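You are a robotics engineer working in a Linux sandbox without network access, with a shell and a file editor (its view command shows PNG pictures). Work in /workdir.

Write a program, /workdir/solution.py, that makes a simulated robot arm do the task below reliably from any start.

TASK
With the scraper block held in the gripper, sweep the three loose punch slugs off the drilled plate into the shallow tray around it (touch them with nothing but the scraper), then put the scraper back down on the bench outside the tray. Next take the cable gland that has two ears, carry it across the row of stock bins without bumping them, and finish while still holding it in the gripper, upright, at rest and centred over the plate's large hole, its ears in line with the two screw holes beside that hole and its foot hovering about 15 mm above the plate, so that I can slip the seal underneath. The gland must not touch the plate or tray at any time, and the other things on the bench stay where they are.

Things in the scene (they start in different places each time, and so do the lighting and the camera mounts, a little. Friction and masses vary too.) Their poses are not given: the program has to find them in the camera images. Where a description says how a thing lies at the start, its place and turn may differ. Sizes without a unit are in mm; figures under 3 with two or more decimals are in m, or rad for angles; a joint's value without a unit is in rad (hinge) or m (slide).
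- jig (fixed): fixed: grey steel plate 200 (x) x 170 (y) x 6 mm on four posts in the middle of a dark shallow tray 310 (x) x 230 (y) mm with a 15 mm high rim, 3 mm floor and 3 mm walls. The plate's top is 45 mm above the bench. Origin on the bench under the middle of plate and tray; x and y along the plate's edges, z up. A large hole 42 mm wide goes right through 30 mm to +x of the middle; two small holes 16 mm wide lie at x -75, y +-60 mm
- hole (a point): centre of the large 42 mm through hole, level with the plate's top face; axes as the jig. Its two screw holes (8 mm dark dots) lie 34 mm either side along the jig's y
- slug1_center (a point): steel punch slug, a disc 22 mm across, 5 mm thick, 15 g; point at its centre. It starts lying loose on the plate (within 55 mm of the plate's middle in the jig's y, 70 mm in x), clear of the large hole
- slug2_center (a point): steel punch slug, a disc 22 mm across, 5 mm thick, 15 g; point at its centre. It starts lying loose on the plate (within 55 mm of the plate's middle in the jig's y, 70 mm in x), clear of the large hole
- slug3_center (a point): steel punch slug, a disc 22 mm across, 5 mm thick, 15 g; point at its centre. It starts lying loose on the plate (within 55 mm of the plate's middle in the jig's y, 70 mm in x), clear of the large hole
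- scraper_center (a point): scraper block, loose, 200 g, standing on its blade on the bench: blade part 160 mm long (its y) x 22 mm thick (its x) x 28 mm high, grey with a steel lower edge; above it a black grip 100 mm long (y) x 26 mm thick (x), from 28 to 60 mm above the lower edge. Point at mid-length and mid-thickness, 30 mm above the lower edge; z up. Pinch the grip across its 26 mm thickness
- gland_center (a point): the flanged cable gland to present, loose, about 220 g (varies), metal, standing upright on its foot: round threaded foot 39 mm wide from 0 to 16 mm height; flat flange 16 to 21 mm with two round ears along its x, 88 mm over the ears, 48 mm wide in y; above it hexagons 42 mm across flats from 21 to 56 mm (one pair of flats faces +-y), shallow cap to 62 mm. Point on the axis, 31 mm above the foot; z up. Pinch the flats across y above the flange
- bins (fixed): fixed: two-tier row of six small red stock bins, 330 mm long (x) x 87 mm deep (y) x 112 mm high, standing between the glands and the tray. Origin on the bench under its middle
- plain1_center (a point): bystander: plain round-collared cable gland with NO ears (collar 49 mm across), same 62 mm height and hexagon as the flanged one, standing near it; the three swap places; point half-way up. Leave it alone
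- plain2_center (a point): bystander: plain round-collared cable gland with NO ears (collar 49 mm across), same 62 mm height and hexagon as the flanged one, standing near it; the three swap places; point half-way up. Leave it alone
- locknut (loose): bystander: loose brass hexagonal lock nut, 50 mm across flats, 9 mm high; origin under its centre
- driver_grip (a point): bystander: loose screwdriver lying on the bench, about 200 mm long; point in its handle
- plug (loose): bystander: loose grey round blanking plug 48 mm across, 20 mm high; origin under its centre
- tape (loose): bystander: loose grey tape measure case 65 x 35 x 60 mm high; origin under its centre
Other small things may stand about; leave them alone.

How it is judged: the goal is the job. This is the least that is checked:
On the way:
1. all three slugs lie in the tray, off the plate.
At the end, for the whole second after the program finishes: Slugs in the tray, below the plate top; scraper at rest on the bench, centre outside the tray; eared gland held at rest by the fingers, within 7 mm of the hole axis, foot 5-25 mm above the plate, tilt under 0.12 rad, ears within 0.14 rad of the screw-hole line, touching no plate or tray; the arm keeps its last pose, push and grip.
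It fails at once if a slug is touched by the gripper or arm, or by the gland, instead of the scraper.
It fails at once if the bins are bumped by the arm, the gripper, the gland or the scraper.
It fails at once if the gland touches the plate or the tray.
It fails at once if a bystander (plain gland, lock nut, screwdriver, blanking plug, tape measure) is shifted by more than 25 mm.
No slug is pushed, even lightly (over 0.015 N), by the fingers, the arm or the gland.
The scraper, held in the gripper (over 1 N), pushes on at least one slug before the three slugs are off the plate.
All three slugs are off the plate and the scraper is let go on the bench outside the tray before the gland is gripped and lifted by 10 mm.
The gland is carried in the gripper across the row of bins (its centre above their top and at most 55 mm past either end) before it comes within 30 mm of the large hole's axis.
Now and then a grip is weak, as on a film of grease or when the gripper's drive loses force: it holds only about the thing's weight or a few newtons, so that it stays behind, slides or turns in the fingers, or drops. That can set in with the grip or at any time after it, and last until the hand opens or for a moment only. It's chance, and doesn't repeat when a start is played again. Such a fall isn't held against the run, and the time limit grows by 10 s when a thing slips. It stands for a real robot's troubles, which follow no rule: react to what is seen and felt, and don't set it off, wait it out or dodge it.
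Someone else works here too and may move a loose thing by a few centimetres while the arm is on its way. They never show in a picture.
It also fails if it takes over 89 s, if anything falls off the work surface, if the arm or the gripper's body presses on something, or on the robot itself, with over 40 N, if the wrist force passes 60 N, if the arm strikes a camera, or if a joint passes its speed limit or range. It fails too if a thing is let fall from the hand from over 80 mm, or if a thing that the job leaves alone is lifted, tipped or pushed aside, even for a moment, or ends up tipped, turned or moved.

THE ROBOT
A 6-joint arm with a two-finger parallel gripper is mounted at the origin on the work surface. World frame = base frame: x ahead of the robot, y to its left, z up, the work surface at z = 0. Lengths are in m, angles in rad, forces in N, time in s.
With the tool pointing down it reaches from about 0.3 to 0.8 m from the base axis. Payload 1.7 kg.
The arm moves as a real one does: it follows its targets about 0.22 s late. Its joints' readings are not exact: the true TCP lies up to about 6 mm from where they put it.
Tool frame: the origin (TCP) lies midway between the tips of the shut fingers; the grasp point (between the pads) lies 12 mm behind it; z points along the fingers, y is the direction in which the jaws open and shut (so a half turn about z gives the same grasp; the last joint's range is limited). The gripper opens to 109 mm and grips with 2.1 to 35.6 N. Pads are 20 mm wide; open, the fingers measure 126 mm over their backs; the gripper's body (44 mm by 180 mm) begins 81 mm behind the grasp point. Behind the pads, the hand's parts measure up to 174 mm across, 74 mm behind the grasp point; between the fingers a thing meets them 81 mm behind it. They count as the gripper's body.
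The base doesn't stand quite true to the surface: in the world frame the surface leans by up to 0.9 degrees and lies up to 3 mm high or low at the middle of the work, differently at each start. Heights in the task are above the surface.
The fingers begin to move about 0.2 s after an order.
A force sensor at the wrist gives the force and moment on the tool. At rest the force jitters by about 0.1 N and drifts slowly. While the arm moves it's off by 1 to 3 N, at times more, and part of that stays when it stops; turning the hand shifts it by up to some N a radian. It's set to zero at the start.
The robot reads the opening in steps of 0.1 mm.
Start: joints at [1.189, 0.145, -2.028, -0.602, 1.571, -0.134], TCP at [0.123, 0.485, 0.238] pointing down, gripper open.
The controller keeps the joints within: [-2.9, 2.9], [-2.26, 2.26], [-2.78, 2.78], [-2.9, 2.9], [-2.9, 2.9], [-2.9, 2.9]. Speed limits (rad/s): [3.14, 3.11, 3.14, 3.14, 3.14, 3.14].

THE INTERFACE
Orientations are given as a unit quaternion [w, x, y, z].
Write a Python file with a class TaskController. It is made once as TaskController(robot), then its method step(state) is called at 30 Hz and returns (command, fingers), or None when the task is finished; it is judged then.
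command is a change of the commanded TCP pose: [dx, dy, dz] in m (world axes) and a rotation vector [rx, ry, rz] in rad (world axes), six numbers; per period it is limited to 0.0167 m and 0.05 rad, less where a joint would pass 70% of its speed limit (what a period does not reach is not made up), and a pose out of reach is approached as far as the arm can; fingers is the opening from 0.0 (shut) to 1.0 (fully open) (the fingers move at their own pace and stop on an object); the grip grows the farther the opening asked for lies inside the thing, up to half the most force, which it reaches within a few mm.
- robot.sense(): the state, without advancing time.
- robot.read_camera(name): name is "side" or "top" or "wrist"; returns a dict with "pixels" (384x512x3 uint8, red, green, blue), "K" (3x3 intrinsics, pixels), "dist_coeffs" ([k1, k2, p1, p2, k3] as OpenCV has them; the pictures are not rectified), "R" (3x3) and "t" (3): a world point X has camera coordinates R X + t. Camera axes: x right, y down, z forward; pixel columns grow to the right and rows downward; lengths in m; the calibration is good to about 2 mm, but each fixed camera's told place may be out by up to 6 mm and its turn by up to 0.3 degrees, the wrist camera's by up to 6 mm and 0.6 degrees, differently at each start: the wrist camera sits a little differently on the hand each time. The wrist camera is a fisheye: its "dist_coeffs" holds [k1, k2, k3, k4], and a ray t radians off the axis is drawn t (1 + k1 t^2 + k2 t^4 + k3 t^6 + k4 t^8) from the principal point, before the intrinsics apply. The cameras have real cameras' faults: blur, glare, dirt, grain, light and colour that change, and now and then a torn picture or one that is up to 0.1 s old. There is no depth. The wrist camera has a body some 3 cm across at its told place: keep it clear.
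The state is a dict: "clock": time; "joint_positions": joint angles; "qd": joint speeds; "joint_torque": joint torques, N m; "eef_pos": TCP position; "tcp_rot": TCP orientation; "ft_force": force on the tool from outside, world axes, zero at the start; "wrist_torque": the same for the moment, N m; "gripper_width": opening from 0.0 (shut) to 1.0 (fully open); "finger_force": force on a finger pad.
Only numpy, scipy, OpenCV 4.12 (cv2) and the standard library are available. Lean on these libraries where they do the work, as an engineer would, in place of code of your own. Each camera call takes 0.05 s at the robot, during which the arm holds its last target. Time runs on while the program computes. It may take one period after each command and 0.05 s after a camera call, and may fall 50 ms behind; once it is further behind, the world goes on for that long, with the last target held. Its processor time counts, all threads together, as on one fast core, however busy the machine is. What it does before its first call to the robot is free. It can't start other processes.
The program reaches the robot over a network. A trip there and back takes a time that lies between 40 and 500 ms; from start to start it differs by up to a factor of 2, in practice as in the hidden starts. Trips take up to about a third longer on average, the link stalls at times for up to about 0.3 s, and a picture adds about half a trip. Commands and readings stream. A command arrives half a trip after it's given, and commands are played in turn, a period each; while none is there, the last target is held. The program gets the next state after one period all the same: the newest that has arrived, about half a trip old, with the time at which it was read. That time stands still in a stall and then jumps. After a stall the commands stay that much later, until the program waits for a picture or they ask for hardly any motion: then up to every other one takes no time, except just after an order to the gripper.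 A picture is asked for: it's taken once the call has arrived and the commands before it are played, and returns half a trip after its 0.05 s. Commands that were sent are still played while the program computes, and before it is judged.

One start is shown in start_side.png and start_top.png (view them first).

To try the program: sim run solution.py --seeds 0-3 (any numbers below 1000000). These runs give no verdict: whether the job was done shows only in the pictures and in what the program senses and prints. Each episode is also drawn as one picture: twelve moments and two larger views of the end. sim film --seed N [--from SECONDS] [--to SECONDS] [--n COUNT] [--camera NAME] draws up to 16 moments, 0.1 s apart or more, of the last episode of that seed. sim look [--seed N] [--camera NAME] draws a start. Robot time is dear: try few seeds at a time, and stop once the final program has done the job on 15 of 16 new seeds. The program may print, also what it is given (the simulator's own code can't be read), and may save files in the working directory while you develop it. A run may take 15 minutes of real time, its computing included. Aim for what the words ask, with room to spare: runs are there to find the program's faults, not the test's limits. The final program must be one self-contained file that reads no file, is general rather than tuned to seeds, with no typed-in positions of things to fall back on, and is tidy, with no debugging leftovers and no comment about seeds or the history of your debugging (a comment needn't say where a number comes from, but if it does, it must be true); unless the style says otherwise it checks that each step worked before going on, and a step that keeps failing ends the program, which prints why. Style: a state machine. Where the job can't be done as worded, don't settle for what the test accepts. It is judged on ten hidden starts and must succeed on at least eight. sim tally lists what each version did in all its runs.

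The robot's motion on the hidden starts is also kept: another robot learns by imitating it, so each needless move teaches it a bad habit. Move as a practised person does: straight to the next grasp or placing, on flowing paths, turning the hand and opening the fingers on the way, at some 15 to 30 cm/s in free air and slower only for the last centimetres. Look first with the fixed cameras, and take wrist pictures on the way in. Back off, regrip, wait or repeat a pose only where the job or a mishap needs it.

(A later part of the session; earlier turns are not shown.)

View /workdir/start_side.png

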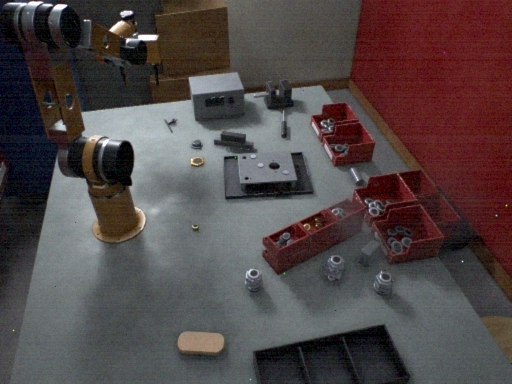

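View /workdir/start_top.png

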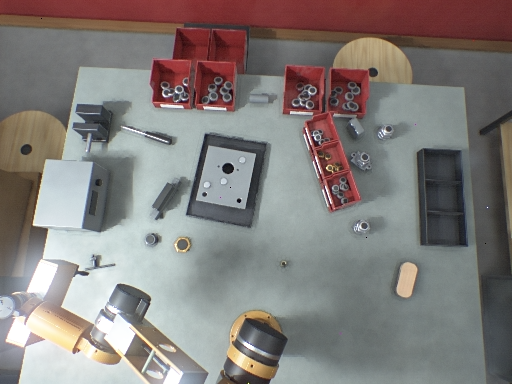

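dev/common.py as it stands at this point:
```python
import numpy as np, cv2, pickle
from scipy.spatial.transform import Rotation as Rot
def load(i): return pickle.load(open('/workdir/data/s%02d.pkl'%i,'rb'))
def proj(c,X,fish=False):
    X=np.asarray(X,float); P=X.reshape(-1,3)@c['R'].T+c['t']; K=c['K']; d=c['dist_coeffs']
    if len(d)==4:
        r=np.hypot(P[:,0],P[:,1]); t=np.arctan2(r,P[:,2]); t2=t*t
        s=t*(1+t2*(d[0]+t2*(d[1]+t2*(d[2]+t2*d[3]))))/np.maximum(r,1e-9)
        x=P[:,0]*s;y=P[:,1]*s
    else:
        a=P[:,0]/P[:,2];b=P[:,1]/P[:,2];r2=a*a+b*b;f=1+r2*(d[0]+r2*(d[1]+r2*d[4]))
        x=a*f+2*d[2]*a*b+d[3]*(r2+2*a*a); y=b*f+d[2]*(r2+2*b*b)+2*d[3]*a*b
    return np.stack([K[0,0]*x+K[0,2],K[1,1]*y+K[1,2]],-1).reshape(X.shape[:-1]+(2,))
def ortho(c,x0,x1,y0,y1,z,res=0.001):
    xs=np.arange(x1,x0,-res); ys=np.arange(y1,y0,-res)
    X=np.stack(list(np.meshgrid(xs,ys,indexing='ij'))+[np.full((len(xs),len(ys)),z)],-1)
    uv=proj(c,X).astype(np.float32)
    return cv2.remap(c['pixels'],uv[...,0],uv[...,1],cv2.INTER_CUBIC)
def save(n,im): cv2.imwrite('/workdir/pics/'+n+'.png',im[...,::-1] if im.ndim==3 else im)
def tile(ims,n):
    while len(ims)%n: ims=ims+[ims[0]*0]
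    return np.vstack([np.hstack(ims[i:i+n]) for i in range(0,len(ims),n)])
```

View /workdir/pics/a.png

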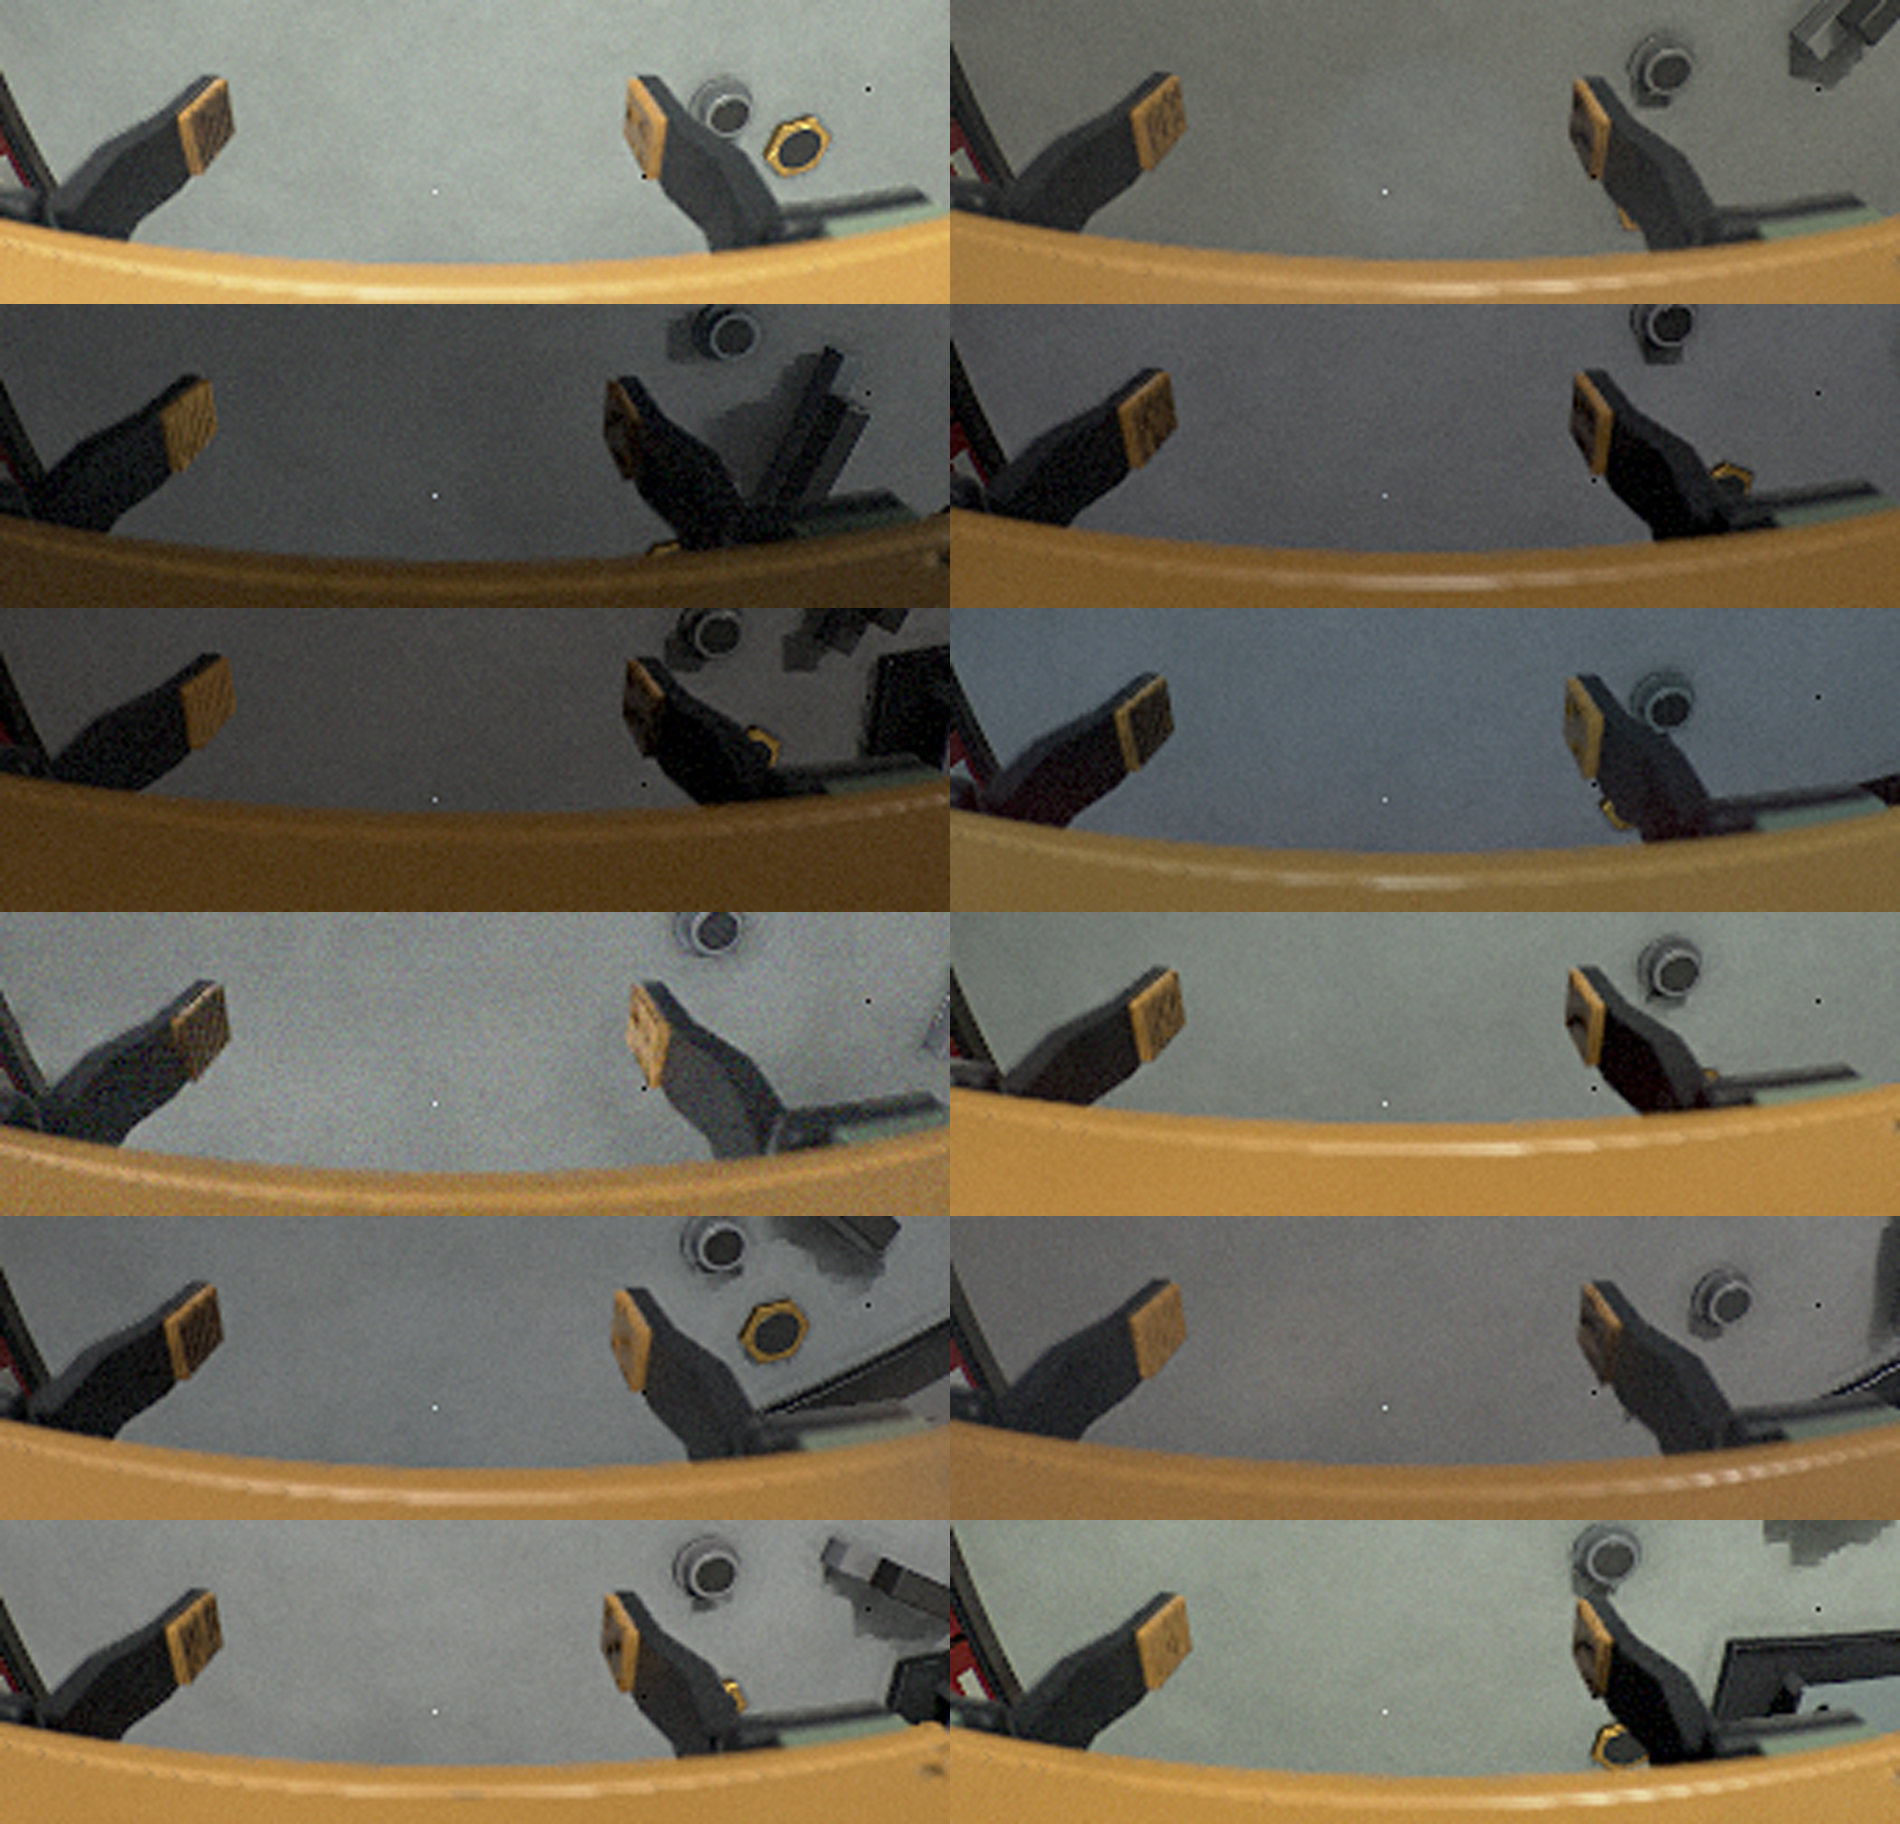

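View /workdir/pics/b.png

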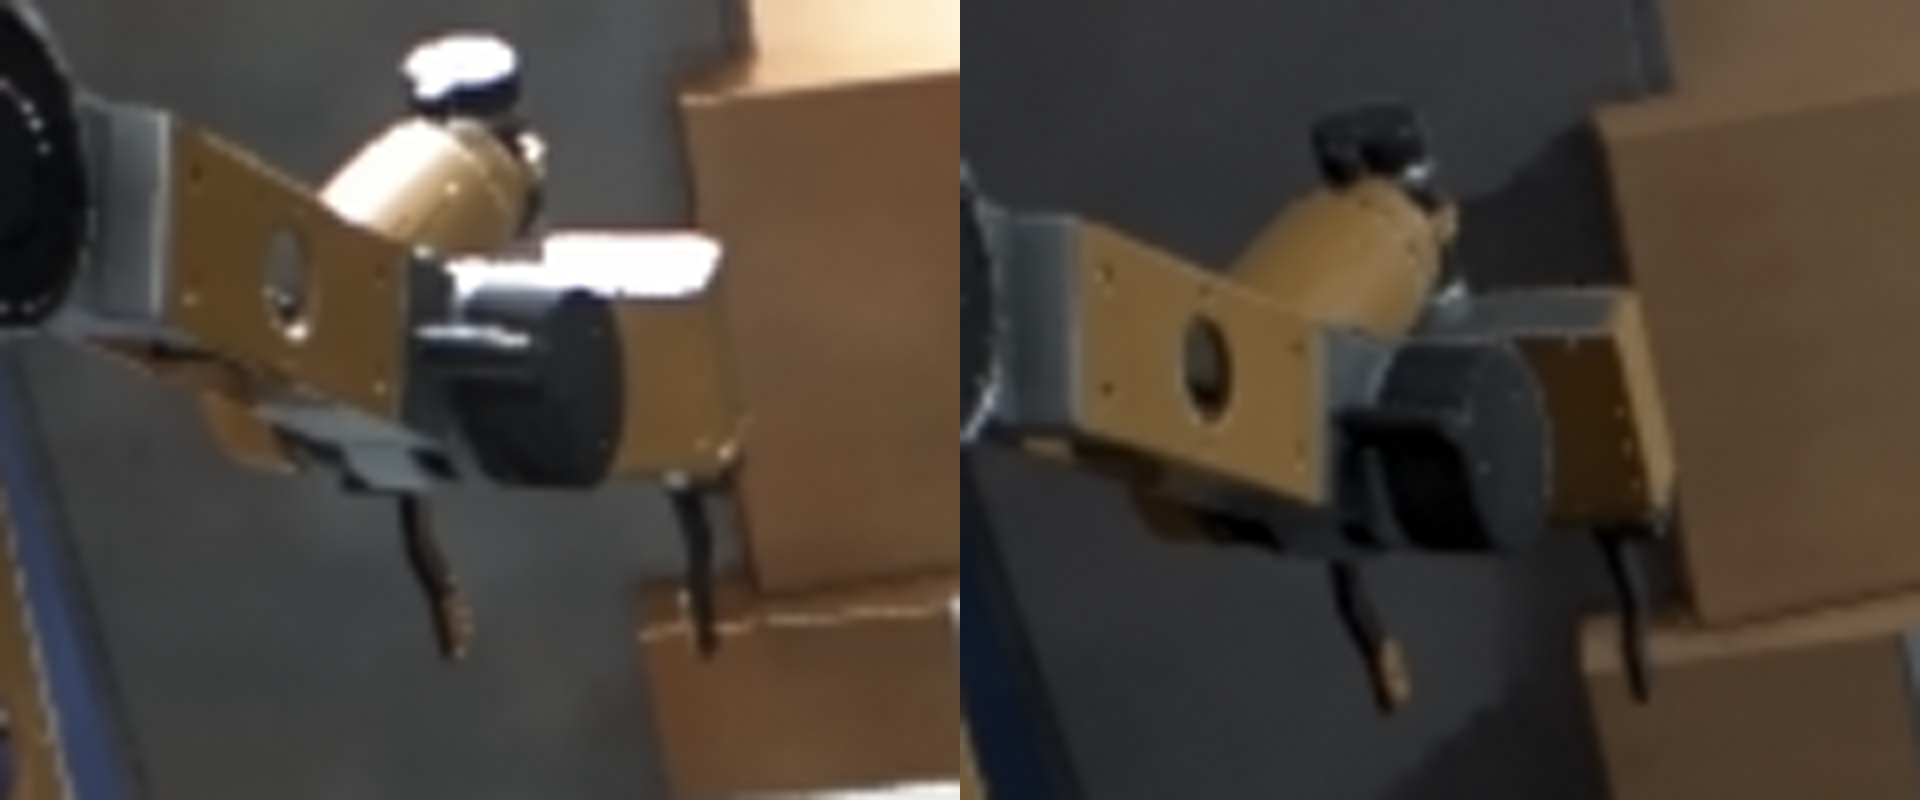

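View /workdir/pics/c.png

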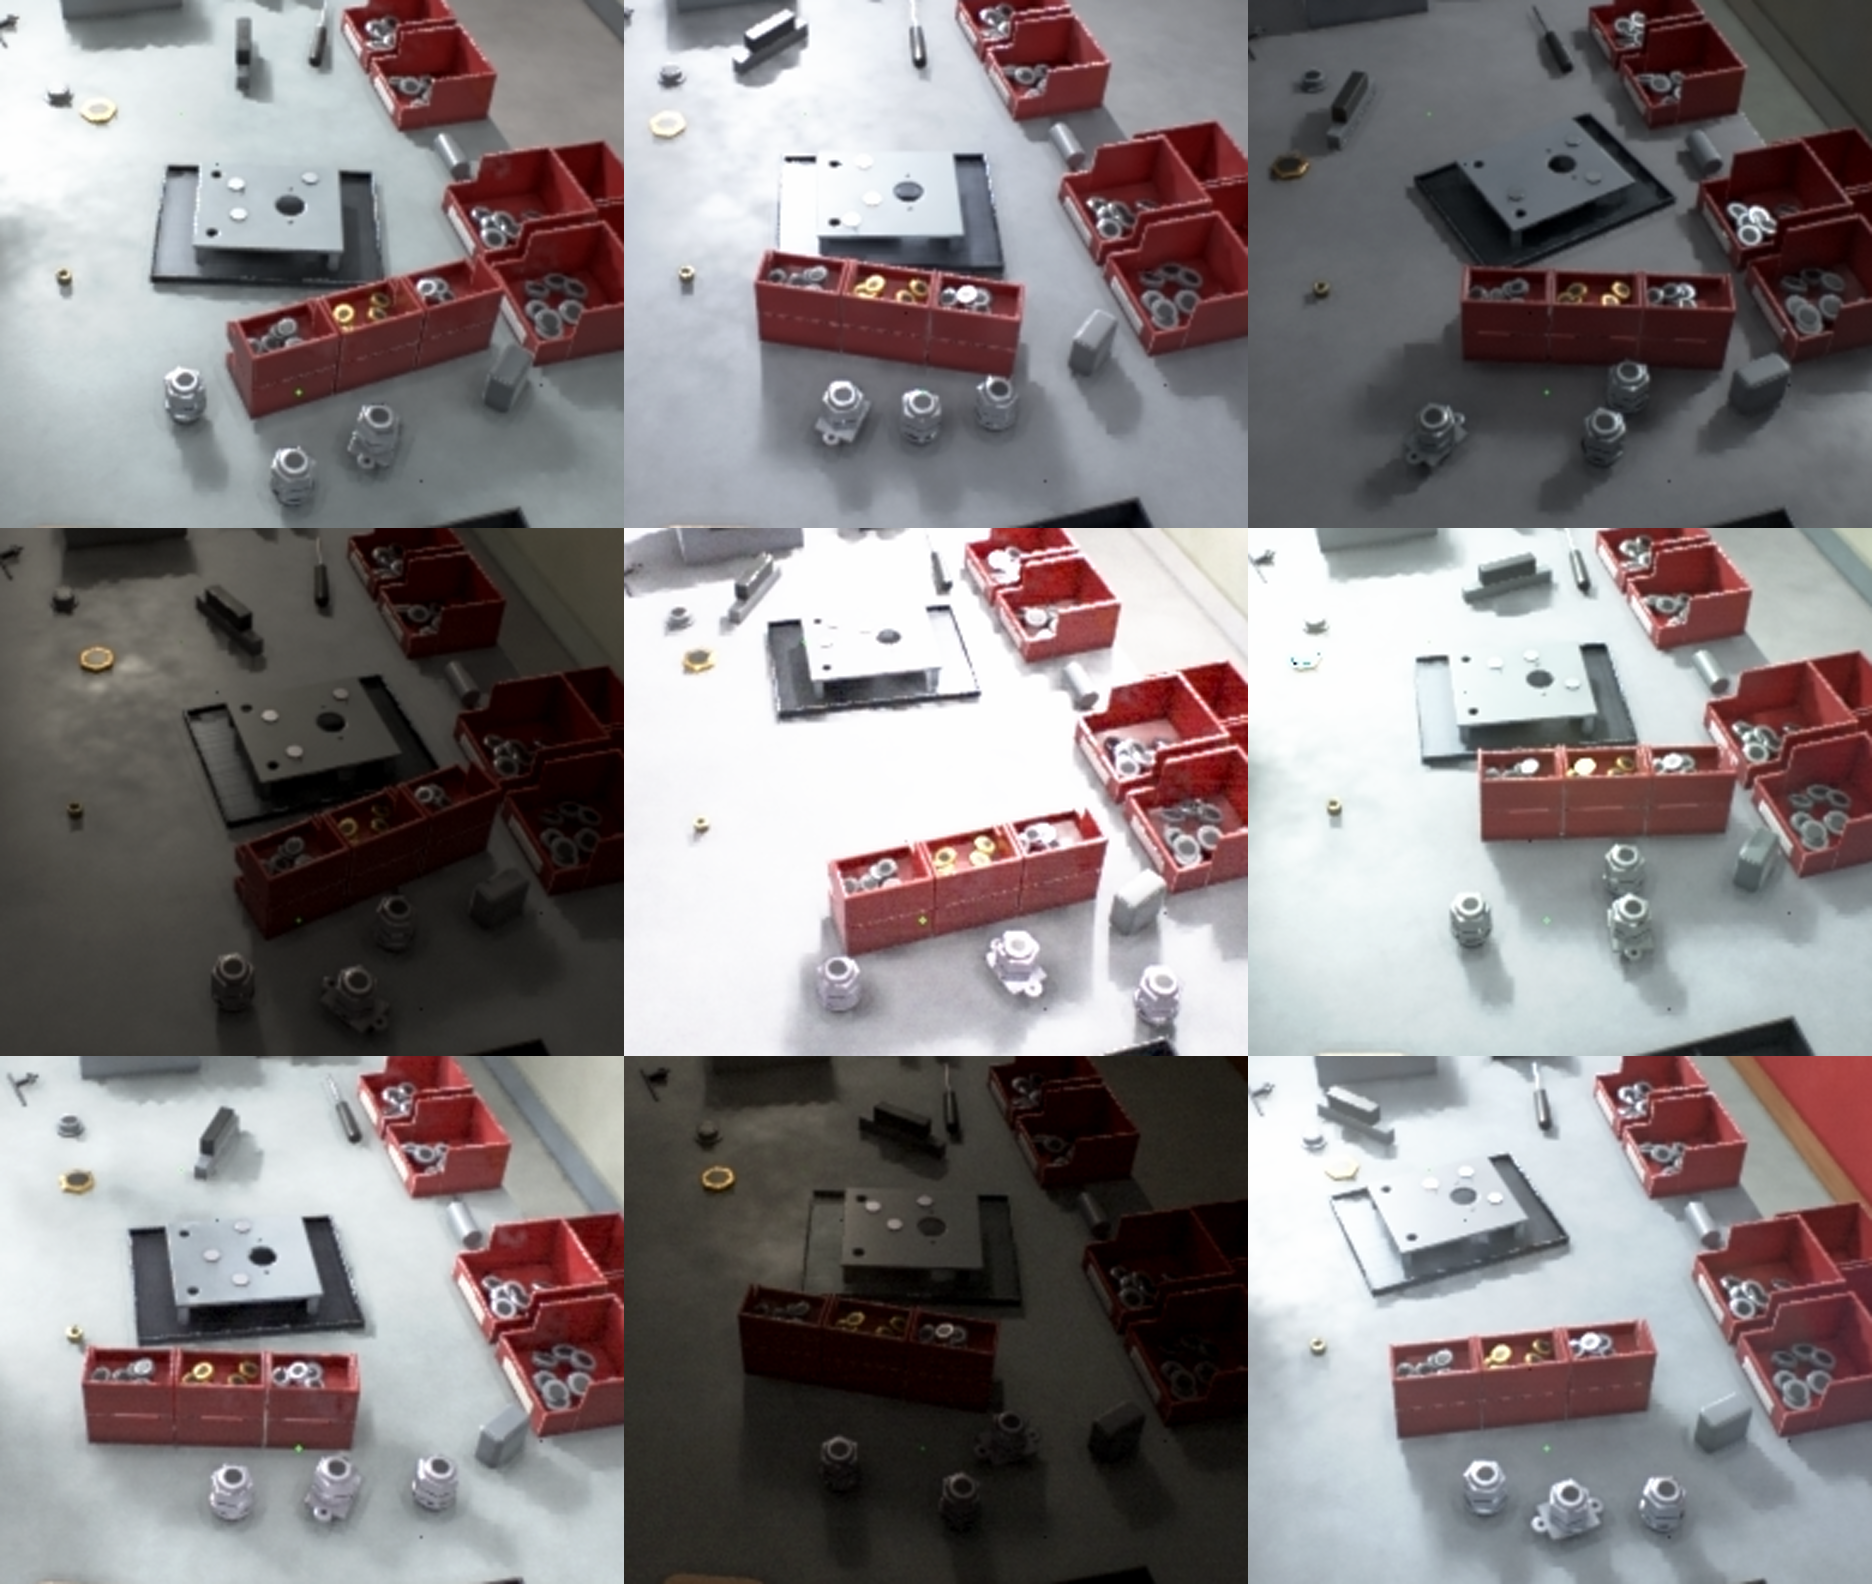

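```bash
cd /workdir; mkdir -p log; cat > dev/tour.py <<'E'
import numpy as np, pickle
from scipy.spatial.transform import Rotation as Rot
class TaskController:
    def __init__(s, robot):
        s.r=robot; s.g=s.run(); s.log=[]; s.pics=[]; s.f=1.0; s.p=None
    def step(s, st):
        s.st=st
        if s.p is None:
            s.p=np.array([*st['eef_pos'],1.323])
        try: d=next(s.g)
        except StopIteration:
            pickle.dump((s.log,s.pics),open('/workdir/log/tour.pkl','wb')); return None
        s.p=s.p+d; s.log.append((st,s.p.copy(),s.f))
        return [d[0],d[1],d[2],0,0,d[3]], s.f
    def go(s,q,T,wait=18,cam=True):
        a=s.p.copy(); n=int(T*30)
        for i in range(1,n+1):
            u=i/n; yield a+(np.array(q)-a)*(u**3*(10-15*u+6*u*u))-s.p
        for i in range(wait): yield np.zeros(4)
        if cam: s.pics.append((s.r.read_camera('wrist'),s.r.read_camera('side'),s.r.read_camera('top'),s.r.sense()))
    def run(s):
        yield from s.go([.607,.36,.17,-0.25],2.2)
        s.f=.6
        yield from s.go([.607,.36,.09,-0.25],.8)
        yield from s.go([.55,.2,.2,-0.25],1,0,False)
        yield from s.go([.53,-.04,.17,-0.25],1.2)
        s.f=0
        yield from s.go([.55,-.04,.11,-0.25],.8,30)
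        yield from s.go([.55,-.04,.22,-0.25],.8,0,False)
        s.f=.7
        yield from s.go([.555,-.413,.2,-1.5],1.8)
        yield from s.go([.555,-.413,.14,-2.2],.8)
        yield from s.go([.555,-.42,.095,-2.2],.8)
E
sim run dev/tour.py --seeds 0; cd dev; python3 -c "
from common import *
log,pics=pickle.load(open('../log/tour.pkl','rb'))
up=lambda im,f: cv2.resize(im,None,fx=f,fy=f,interpolation=cv2.INTER_CUBIC)
save('a',tile([up(p[0]['pixels'][70:290,110:410],3) for p in pics[:4]],2))
save('b',tile([up(p[0]['pixels'][130:280,160:350],5) for p in pics[4:]]+[up(pics[3][1]['pixels'][60:210,180:370],5)],2))
np.set_printoptions(precision=4,suppress=True,linewidth=200)
for i,(st,p,f) in enumerate(log[:135]):
  if i%3==0: 
    R=Rot.from_quat(st['tcp_rot'],scalar_first=True).as_matrix()
    print(i,round(st['clock'],3),p,st['eef_pos'],round(np.arctan2(R[1,0],R[0,0]),3),R[:2,2],st['ft_force'].round(1),f,round(st['gripper_width'],3))
for p in pics: print(p[3]['eef_pos'],p[3]['joint_positions'],p[3]['ft_force'],p[3]['wrist_torque'],p[3]['gripper_width'],p[3]['finger_force'])
"
```

View /workdir/pics/a.png

View /workdir/pics/b.png

```text
seed 0: ran (19.66 s)
  peaks (forces smoothed over 0.04 s; joint_speed as a share of its limit): {'wrist_N': 0.9, 'joint_speed': 0.4}
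seed 0 drawn, picture: /workdir/pics/film_25_0.png
1 run
0 0.0 [0.1225 0.4843 0.2377 1.3229] [0.1225 0.4843 0.2377] 1.323 [-0.0007 -0.0018] [0. 0. 0.] 1.0 1.0
3 0.067 [0.1234 0.4841 0.2375 1.3198] [0.1224 0.4843 0.2377] 1.323 [-0.0007 -0.0018] [ 0.   0.2 -0.1] 1.0 1.0
6 0.158 [0.1274 0.4831 0.237  1.3071] [0.1224 0.4843 0.2376] 1.323 [-0.0008 -0.0019] [-0.1  0.1 -0.2] 1.0 1.0
9 0.267 [0.1357 0.4809 0.2358 1.28  ] [0.1224 0.4843 0.2377] 1.323 [-0.0007 -0.0018] [-0.  -0.1 -0.1] 1.0 1.0
12 0.367 [0.1494 0.4774 0.2339 1.2355] [0.1235 0.484  0.2377] 1.319 [-0.0008 -0.0019] [-0.7  0.8  0.4] 1.0 1.0
15 0.458 [0.1688 0.4724 0.2312 1.1725] [0.1269 0.4832 0.2377] 1.308 [-0.0008 -0.0019] [-0.1  0.   0.2] 1.0 1.0
18 0.558 [0.1939 0.466  0.2277 1.0911] [0.1336 0.4822 0.2383] 1.287 [0.0005 0.0014] [-1.   1.1 -0.7] 1.0 1.0
21 0.658 [0.2242 0.4582 0.2235 0.9929] [0.1449 0.48   0.2375] 1.251 [0.0015 0.0035] [-0.7  0.7  0.4] 1.0 1.0
24 0.717 [0.2588 0.4493 0.2186 0.8802] [0.1536 0.4776 0.2358] 1.222 [0.0012 0.0026] [-1.2 -1.   0. ] 1.0 1.0
27 0.858 [0.2969 0.4396 0.2133 0.7565] [0.1821 0.4699 0.2306] 1.129 [0.0001 0.0002] [ 1.7 -2.2  0.1] 1.0 1.0
30 0.95 [0.3373 0.4292 0.2077 0.6257] [0.2045 0.4627 0.2254] 1.053 [-0.0024 -0.0038] [ 0.1 -2.  -1.6] 1.0 1.0
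33 1.067 [0.3785 0.4186 0.2019 0.4918] [0.2394 0.454  0.2204] 0.938 [-0.003  -0.0042] [1.4 1.9 0. ] 1.0 1.0
36 1.158 [0.4193 0.4082 0.1962 0.3595] [0.2711 0.4464 0.2163] 0.835 [-0.003  -0.0037] [ 3.5 -0.6 -0.2] 1.0 1.0
39 1.267 [0.4582 0.3982 0.1908 0.2329] [0.3119 0.4365 0.2107] 0.702 [-0.0035 -0.0037] [ 2.4 -1.4 -0.3] 1.0 1.0
42 1.35 [0.4942 0.3889 0.1858 0.1162] [0.3448 0.4284 0.2062] 0.595 [-0.0037 -0.0035] [ 2.8 -0.3 -3.1] 1.0 1.0
45 1.467 [0.526  0.3808 0.1813 0.0129] [0.3926 0.4175 0.201 ] 0.444 [0.0006 0.0005] [ 5.  -3.5 -0.8] 1.0 1.0
48 1.558 [ 0.5529  0.3739  0.1776 -0.0743] [0.4291 0.4086 0.1966] 0.328 [0.0029 0.0022] [ 3.5 -2.8  0.7] 1.0 1.0
51 1.667 [ 0.5742  0.3684  0.1746 -0.1436] [0.4693 0.3978 0.1906] 0.197 [0.0023 0.0016] [ 6.9 -6.4  0.4] 1.0 1.0
54 1.758 [ 0.5898  0.3644  0.1724 -0.1942] [0.5004 0.3894 0.186 ] 0.097 [0.0021 0.0013] [ 5.2 -4.6 -1.4] 1.0 1.0
57 1.858 [ 0.5999  0.3618  0.171  -0.2268] [0.5302 0.3811 0.1814] 0.001 [0.0018 0.001 ] [ 7.4 -8.  -0.5] 1.0 1.0
60 1.967 [ 0.6051  0.3605  0.1703 -0.2439] [0.5569 0.3735 0.1771] -0.086 [0.0015 0.0008] [ 7.3 -8.2 -0.4] 1.0 1.0
63 2.067 [ 0.6069  0.36    0.17   -0.2496] [0.576  0.3681 0.1741] -0.148 [0.0014 0.0007] [ 6.2 -8.1 -0.6] 1.0 1.0
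66 2.158 [ 0.607  0.36   0.17  -0.25 ] [0.5887 0.3644 0.1721] -0.189 [0.0013 0.0007] [ 4.9 -7.3 -0.6] 1.0 1.0
69 2.258 [ 0.607  0.36   0.17  -0.25 ] [0.5977 0.3617 0.1706] -0.219 [0.0007 0.0003] [ 6.2 -7.3  0.6] 1.0 1.0
72 2.367 [ 0.607  0.36   0.17  -0.25 ] [0.6029 0.3608 0.1705] -0.236 [0.0004 0.0002] [ 5.  -7.7 -0.6] 1.0 1.0
75 2.458 [ 0.607  0.36   0.17  -0.25 ] [0.605  0.3607 0.1709] -0.243 [0.0009 0.0004] [ 5.5 -7.7 -0.2] 1.0 1.0
78 2.567 [ 0.607  0.36   0.17  -0.25 ] [0.6061 0.3608 0.1713] -0.247 [0.0012 0.0005] [ 5.5 -8.   0.1] 1.0 1.0
81 2.667 [ 0.607  0.36   0.17  -0.25 ] [0.6066 0.3607 0.1713] -0.248 [0.0009 0.0004] [ 5.3 -7.8 -0.1] 1.0 1.0
84 2.75 [ 0.607   0.36    0.1699 -0.25  ] [0.6068 0.3607 0.1712] -0.249 [0.0007 0.0004] [ 5.2 -7.7 -0.3] 0.6 1.0
87 3.35 [ 0.607   0.36    0.1672 -0.25  ] [0.6071 0.3604 0.1708] -0.25 [0. 0.] [ 5.5 -7.9  0.2] 0.6 1.0
90 3.458 [ 0.607   0.36    0.1578 -0.25  ] [0.6072 0.3604 0.1708] -0.25 [0.0001 0.    ] [ 5.4 -7.7  0.1] 0.6 1.0
93 3.558 [ 0.607   0.36    0.1423 -0.25  ] [0.6071 0.3604 0.17  ] -0.25 [-0.0009 -0.0004] [ 5.5 -8.3  0. ] 0.6 0.989
96 3.65 [ 0.607   0.36    0.1238 -0.25  ] [0.6075 0.3606 0.1677] -0.25 [-0.0011 -0.0005] [ 4.9 -7.9  0. ] 0.6 0.889
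99 3.75 [ 0.607   0.36    0.1068 -0.25  ] [0.6086 0.3611 0.1608] -0.25 [0.0033 0.0016] [ 5.5 -7.8  0.4] 0.6 0.75
102 3.858 [ 0.607   0.36    0.0952 -0.25  ] [0.608  0.3608 0.1453] -0.25 [0.0009 0.0004] [ 5.8 -7.8  0.1] 0.6 0.623
105 3.958 [ 0.607   0.36    0.0904 -0.25  ] [0.6077 0.3607 0.1288] -0.25 [-0.0011 -0.0005] [ 5.2 -7.  -0.4] 0.6 0.603
108 4.05 [ 0.607  0.36   0.09  -0.25 ] [0.6073 0.3605 0.1142] -0.25 [-0.003  -0.0014] [ 5.7 -8.   0. ] 0.6 0.6
111 4.158 [ 0.607  0.36   0.09  -0.25 ] [0.6069 0.3603 0.1013] -0.25 [-0.0041 -0.0019] [ 5.6 -9.8 -0.9] 0.6 0.6
114 4.258 [ 0.607  0.36   0.09  -0.25 ] [0.6069 0.3603 0.0952] -0.25 [-0.003  -0.0014] [ 5.8 -8.5  0.1] 0.6 0.6
117 4.358 [ 0.607  0.36   0.09  -0.25 ] [0.6072 0.3605 0.0933] -0.25 [-0.0008 -0.0004] [ 5.3 -7.8 -0.5] 0.6 0.6
120 4.458 [ 0.607  0.36   0.09  -0.25 ] [0.6075 0.3606 0.0927] -0.25 [0.0008 0.0004] [ 5.5 -7.7 -0.1] 0.6 0.6
123 4.55 [ 0.607  0.36   0.09  -0.25 ] [0.6075 0.3606 0.0923] -0.25 [0.0011 0.0005] [ 5.6 -7.5  0. ] 0.6 0.6
126 4.658 [ 0.607   0.3599  0.09   -0.25  ] [0.6073 0.3605 0.0917] -0.25 [0.0008 0.0004] [ 5.4 -8.1  0.1] 0.6 0.6
129 5.267 [ 0.6059  0.3569  0.0921 -0.25  ] [0.6072 0.3604 0.0908] -0.25 [0. 0.] [ 5.4 -8.   0.1] 0.6 0.6
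132 5.375 [ 0.6021  0.3461  0.0995 -0.25  ] [0.6071 0.3604 0.0908] -0.25 [-0. -0.] [ 5.3 -7.6  0.1] 0.6 0.6
[0.6071 0.3605 0.1708] [ 0.441   0.7448 -1.3309 -0.505   1.5708  0.6909] [ 5.5329 -7.9338 -0.0003] [-0.2612 -0.1928 -0.0838] 0.9995587424158854 0.0
[0.6072 0.3604 0.0909] [ 0.4409  0.8732 -1.3967 -0.6992  1.5708  0.6909] [ 5.0776 -8.2754 -0.0264] [-0.267  -0.1803 -0.0866] 0.6004136789851077 0.0
[ 0.5302 -0.0395  0.1708] [-0.2005  0.3571 -2.0378 -0.8241  1.5708  0.0494] [ 5.4906 -7.6279  0.1748] [-0.2652 -0.1907 -0.0859] 0.6004136789851077 0.0
[ 0.5501 -0.0396  0.1108] [-0.1933  0.5422 -2.0269 -0.9983  1.5708  0.0567] [ 5.4037 -7.8811  0.168 ] [-0.2676 -0.1846 -0.0826] 0.0045228902371759515 0.0
[ 0.5552 -0.4126  0.2008] [-0.7359  0.6689 -1.3594 -0.4576  1.5708  0.7642] [ -0.5076 -12.9352   0.1106] [-0.4482  0.0182 -0.1264] 0.6999172642029786 0.0
[ 0.5552 -0.4126  0.1408] [-0.7359  0.7553 -1.4317 -0.6161  1.5708  1.4494] [ -5.1163 -12.3408   0.0343] [-0.4095  0.1637 -0.102 ] 0.6999172642029786 0.0
[ 0.5552 -0.4196  0.0958] [-0.7434  0.8423 -1.4432 -0.7148  1.5708  1.4419] [ -4.6851 -12.3863   0.3202] [-0.4149  0.1615 -0.1081] 0.6999172642029786 0.0
```

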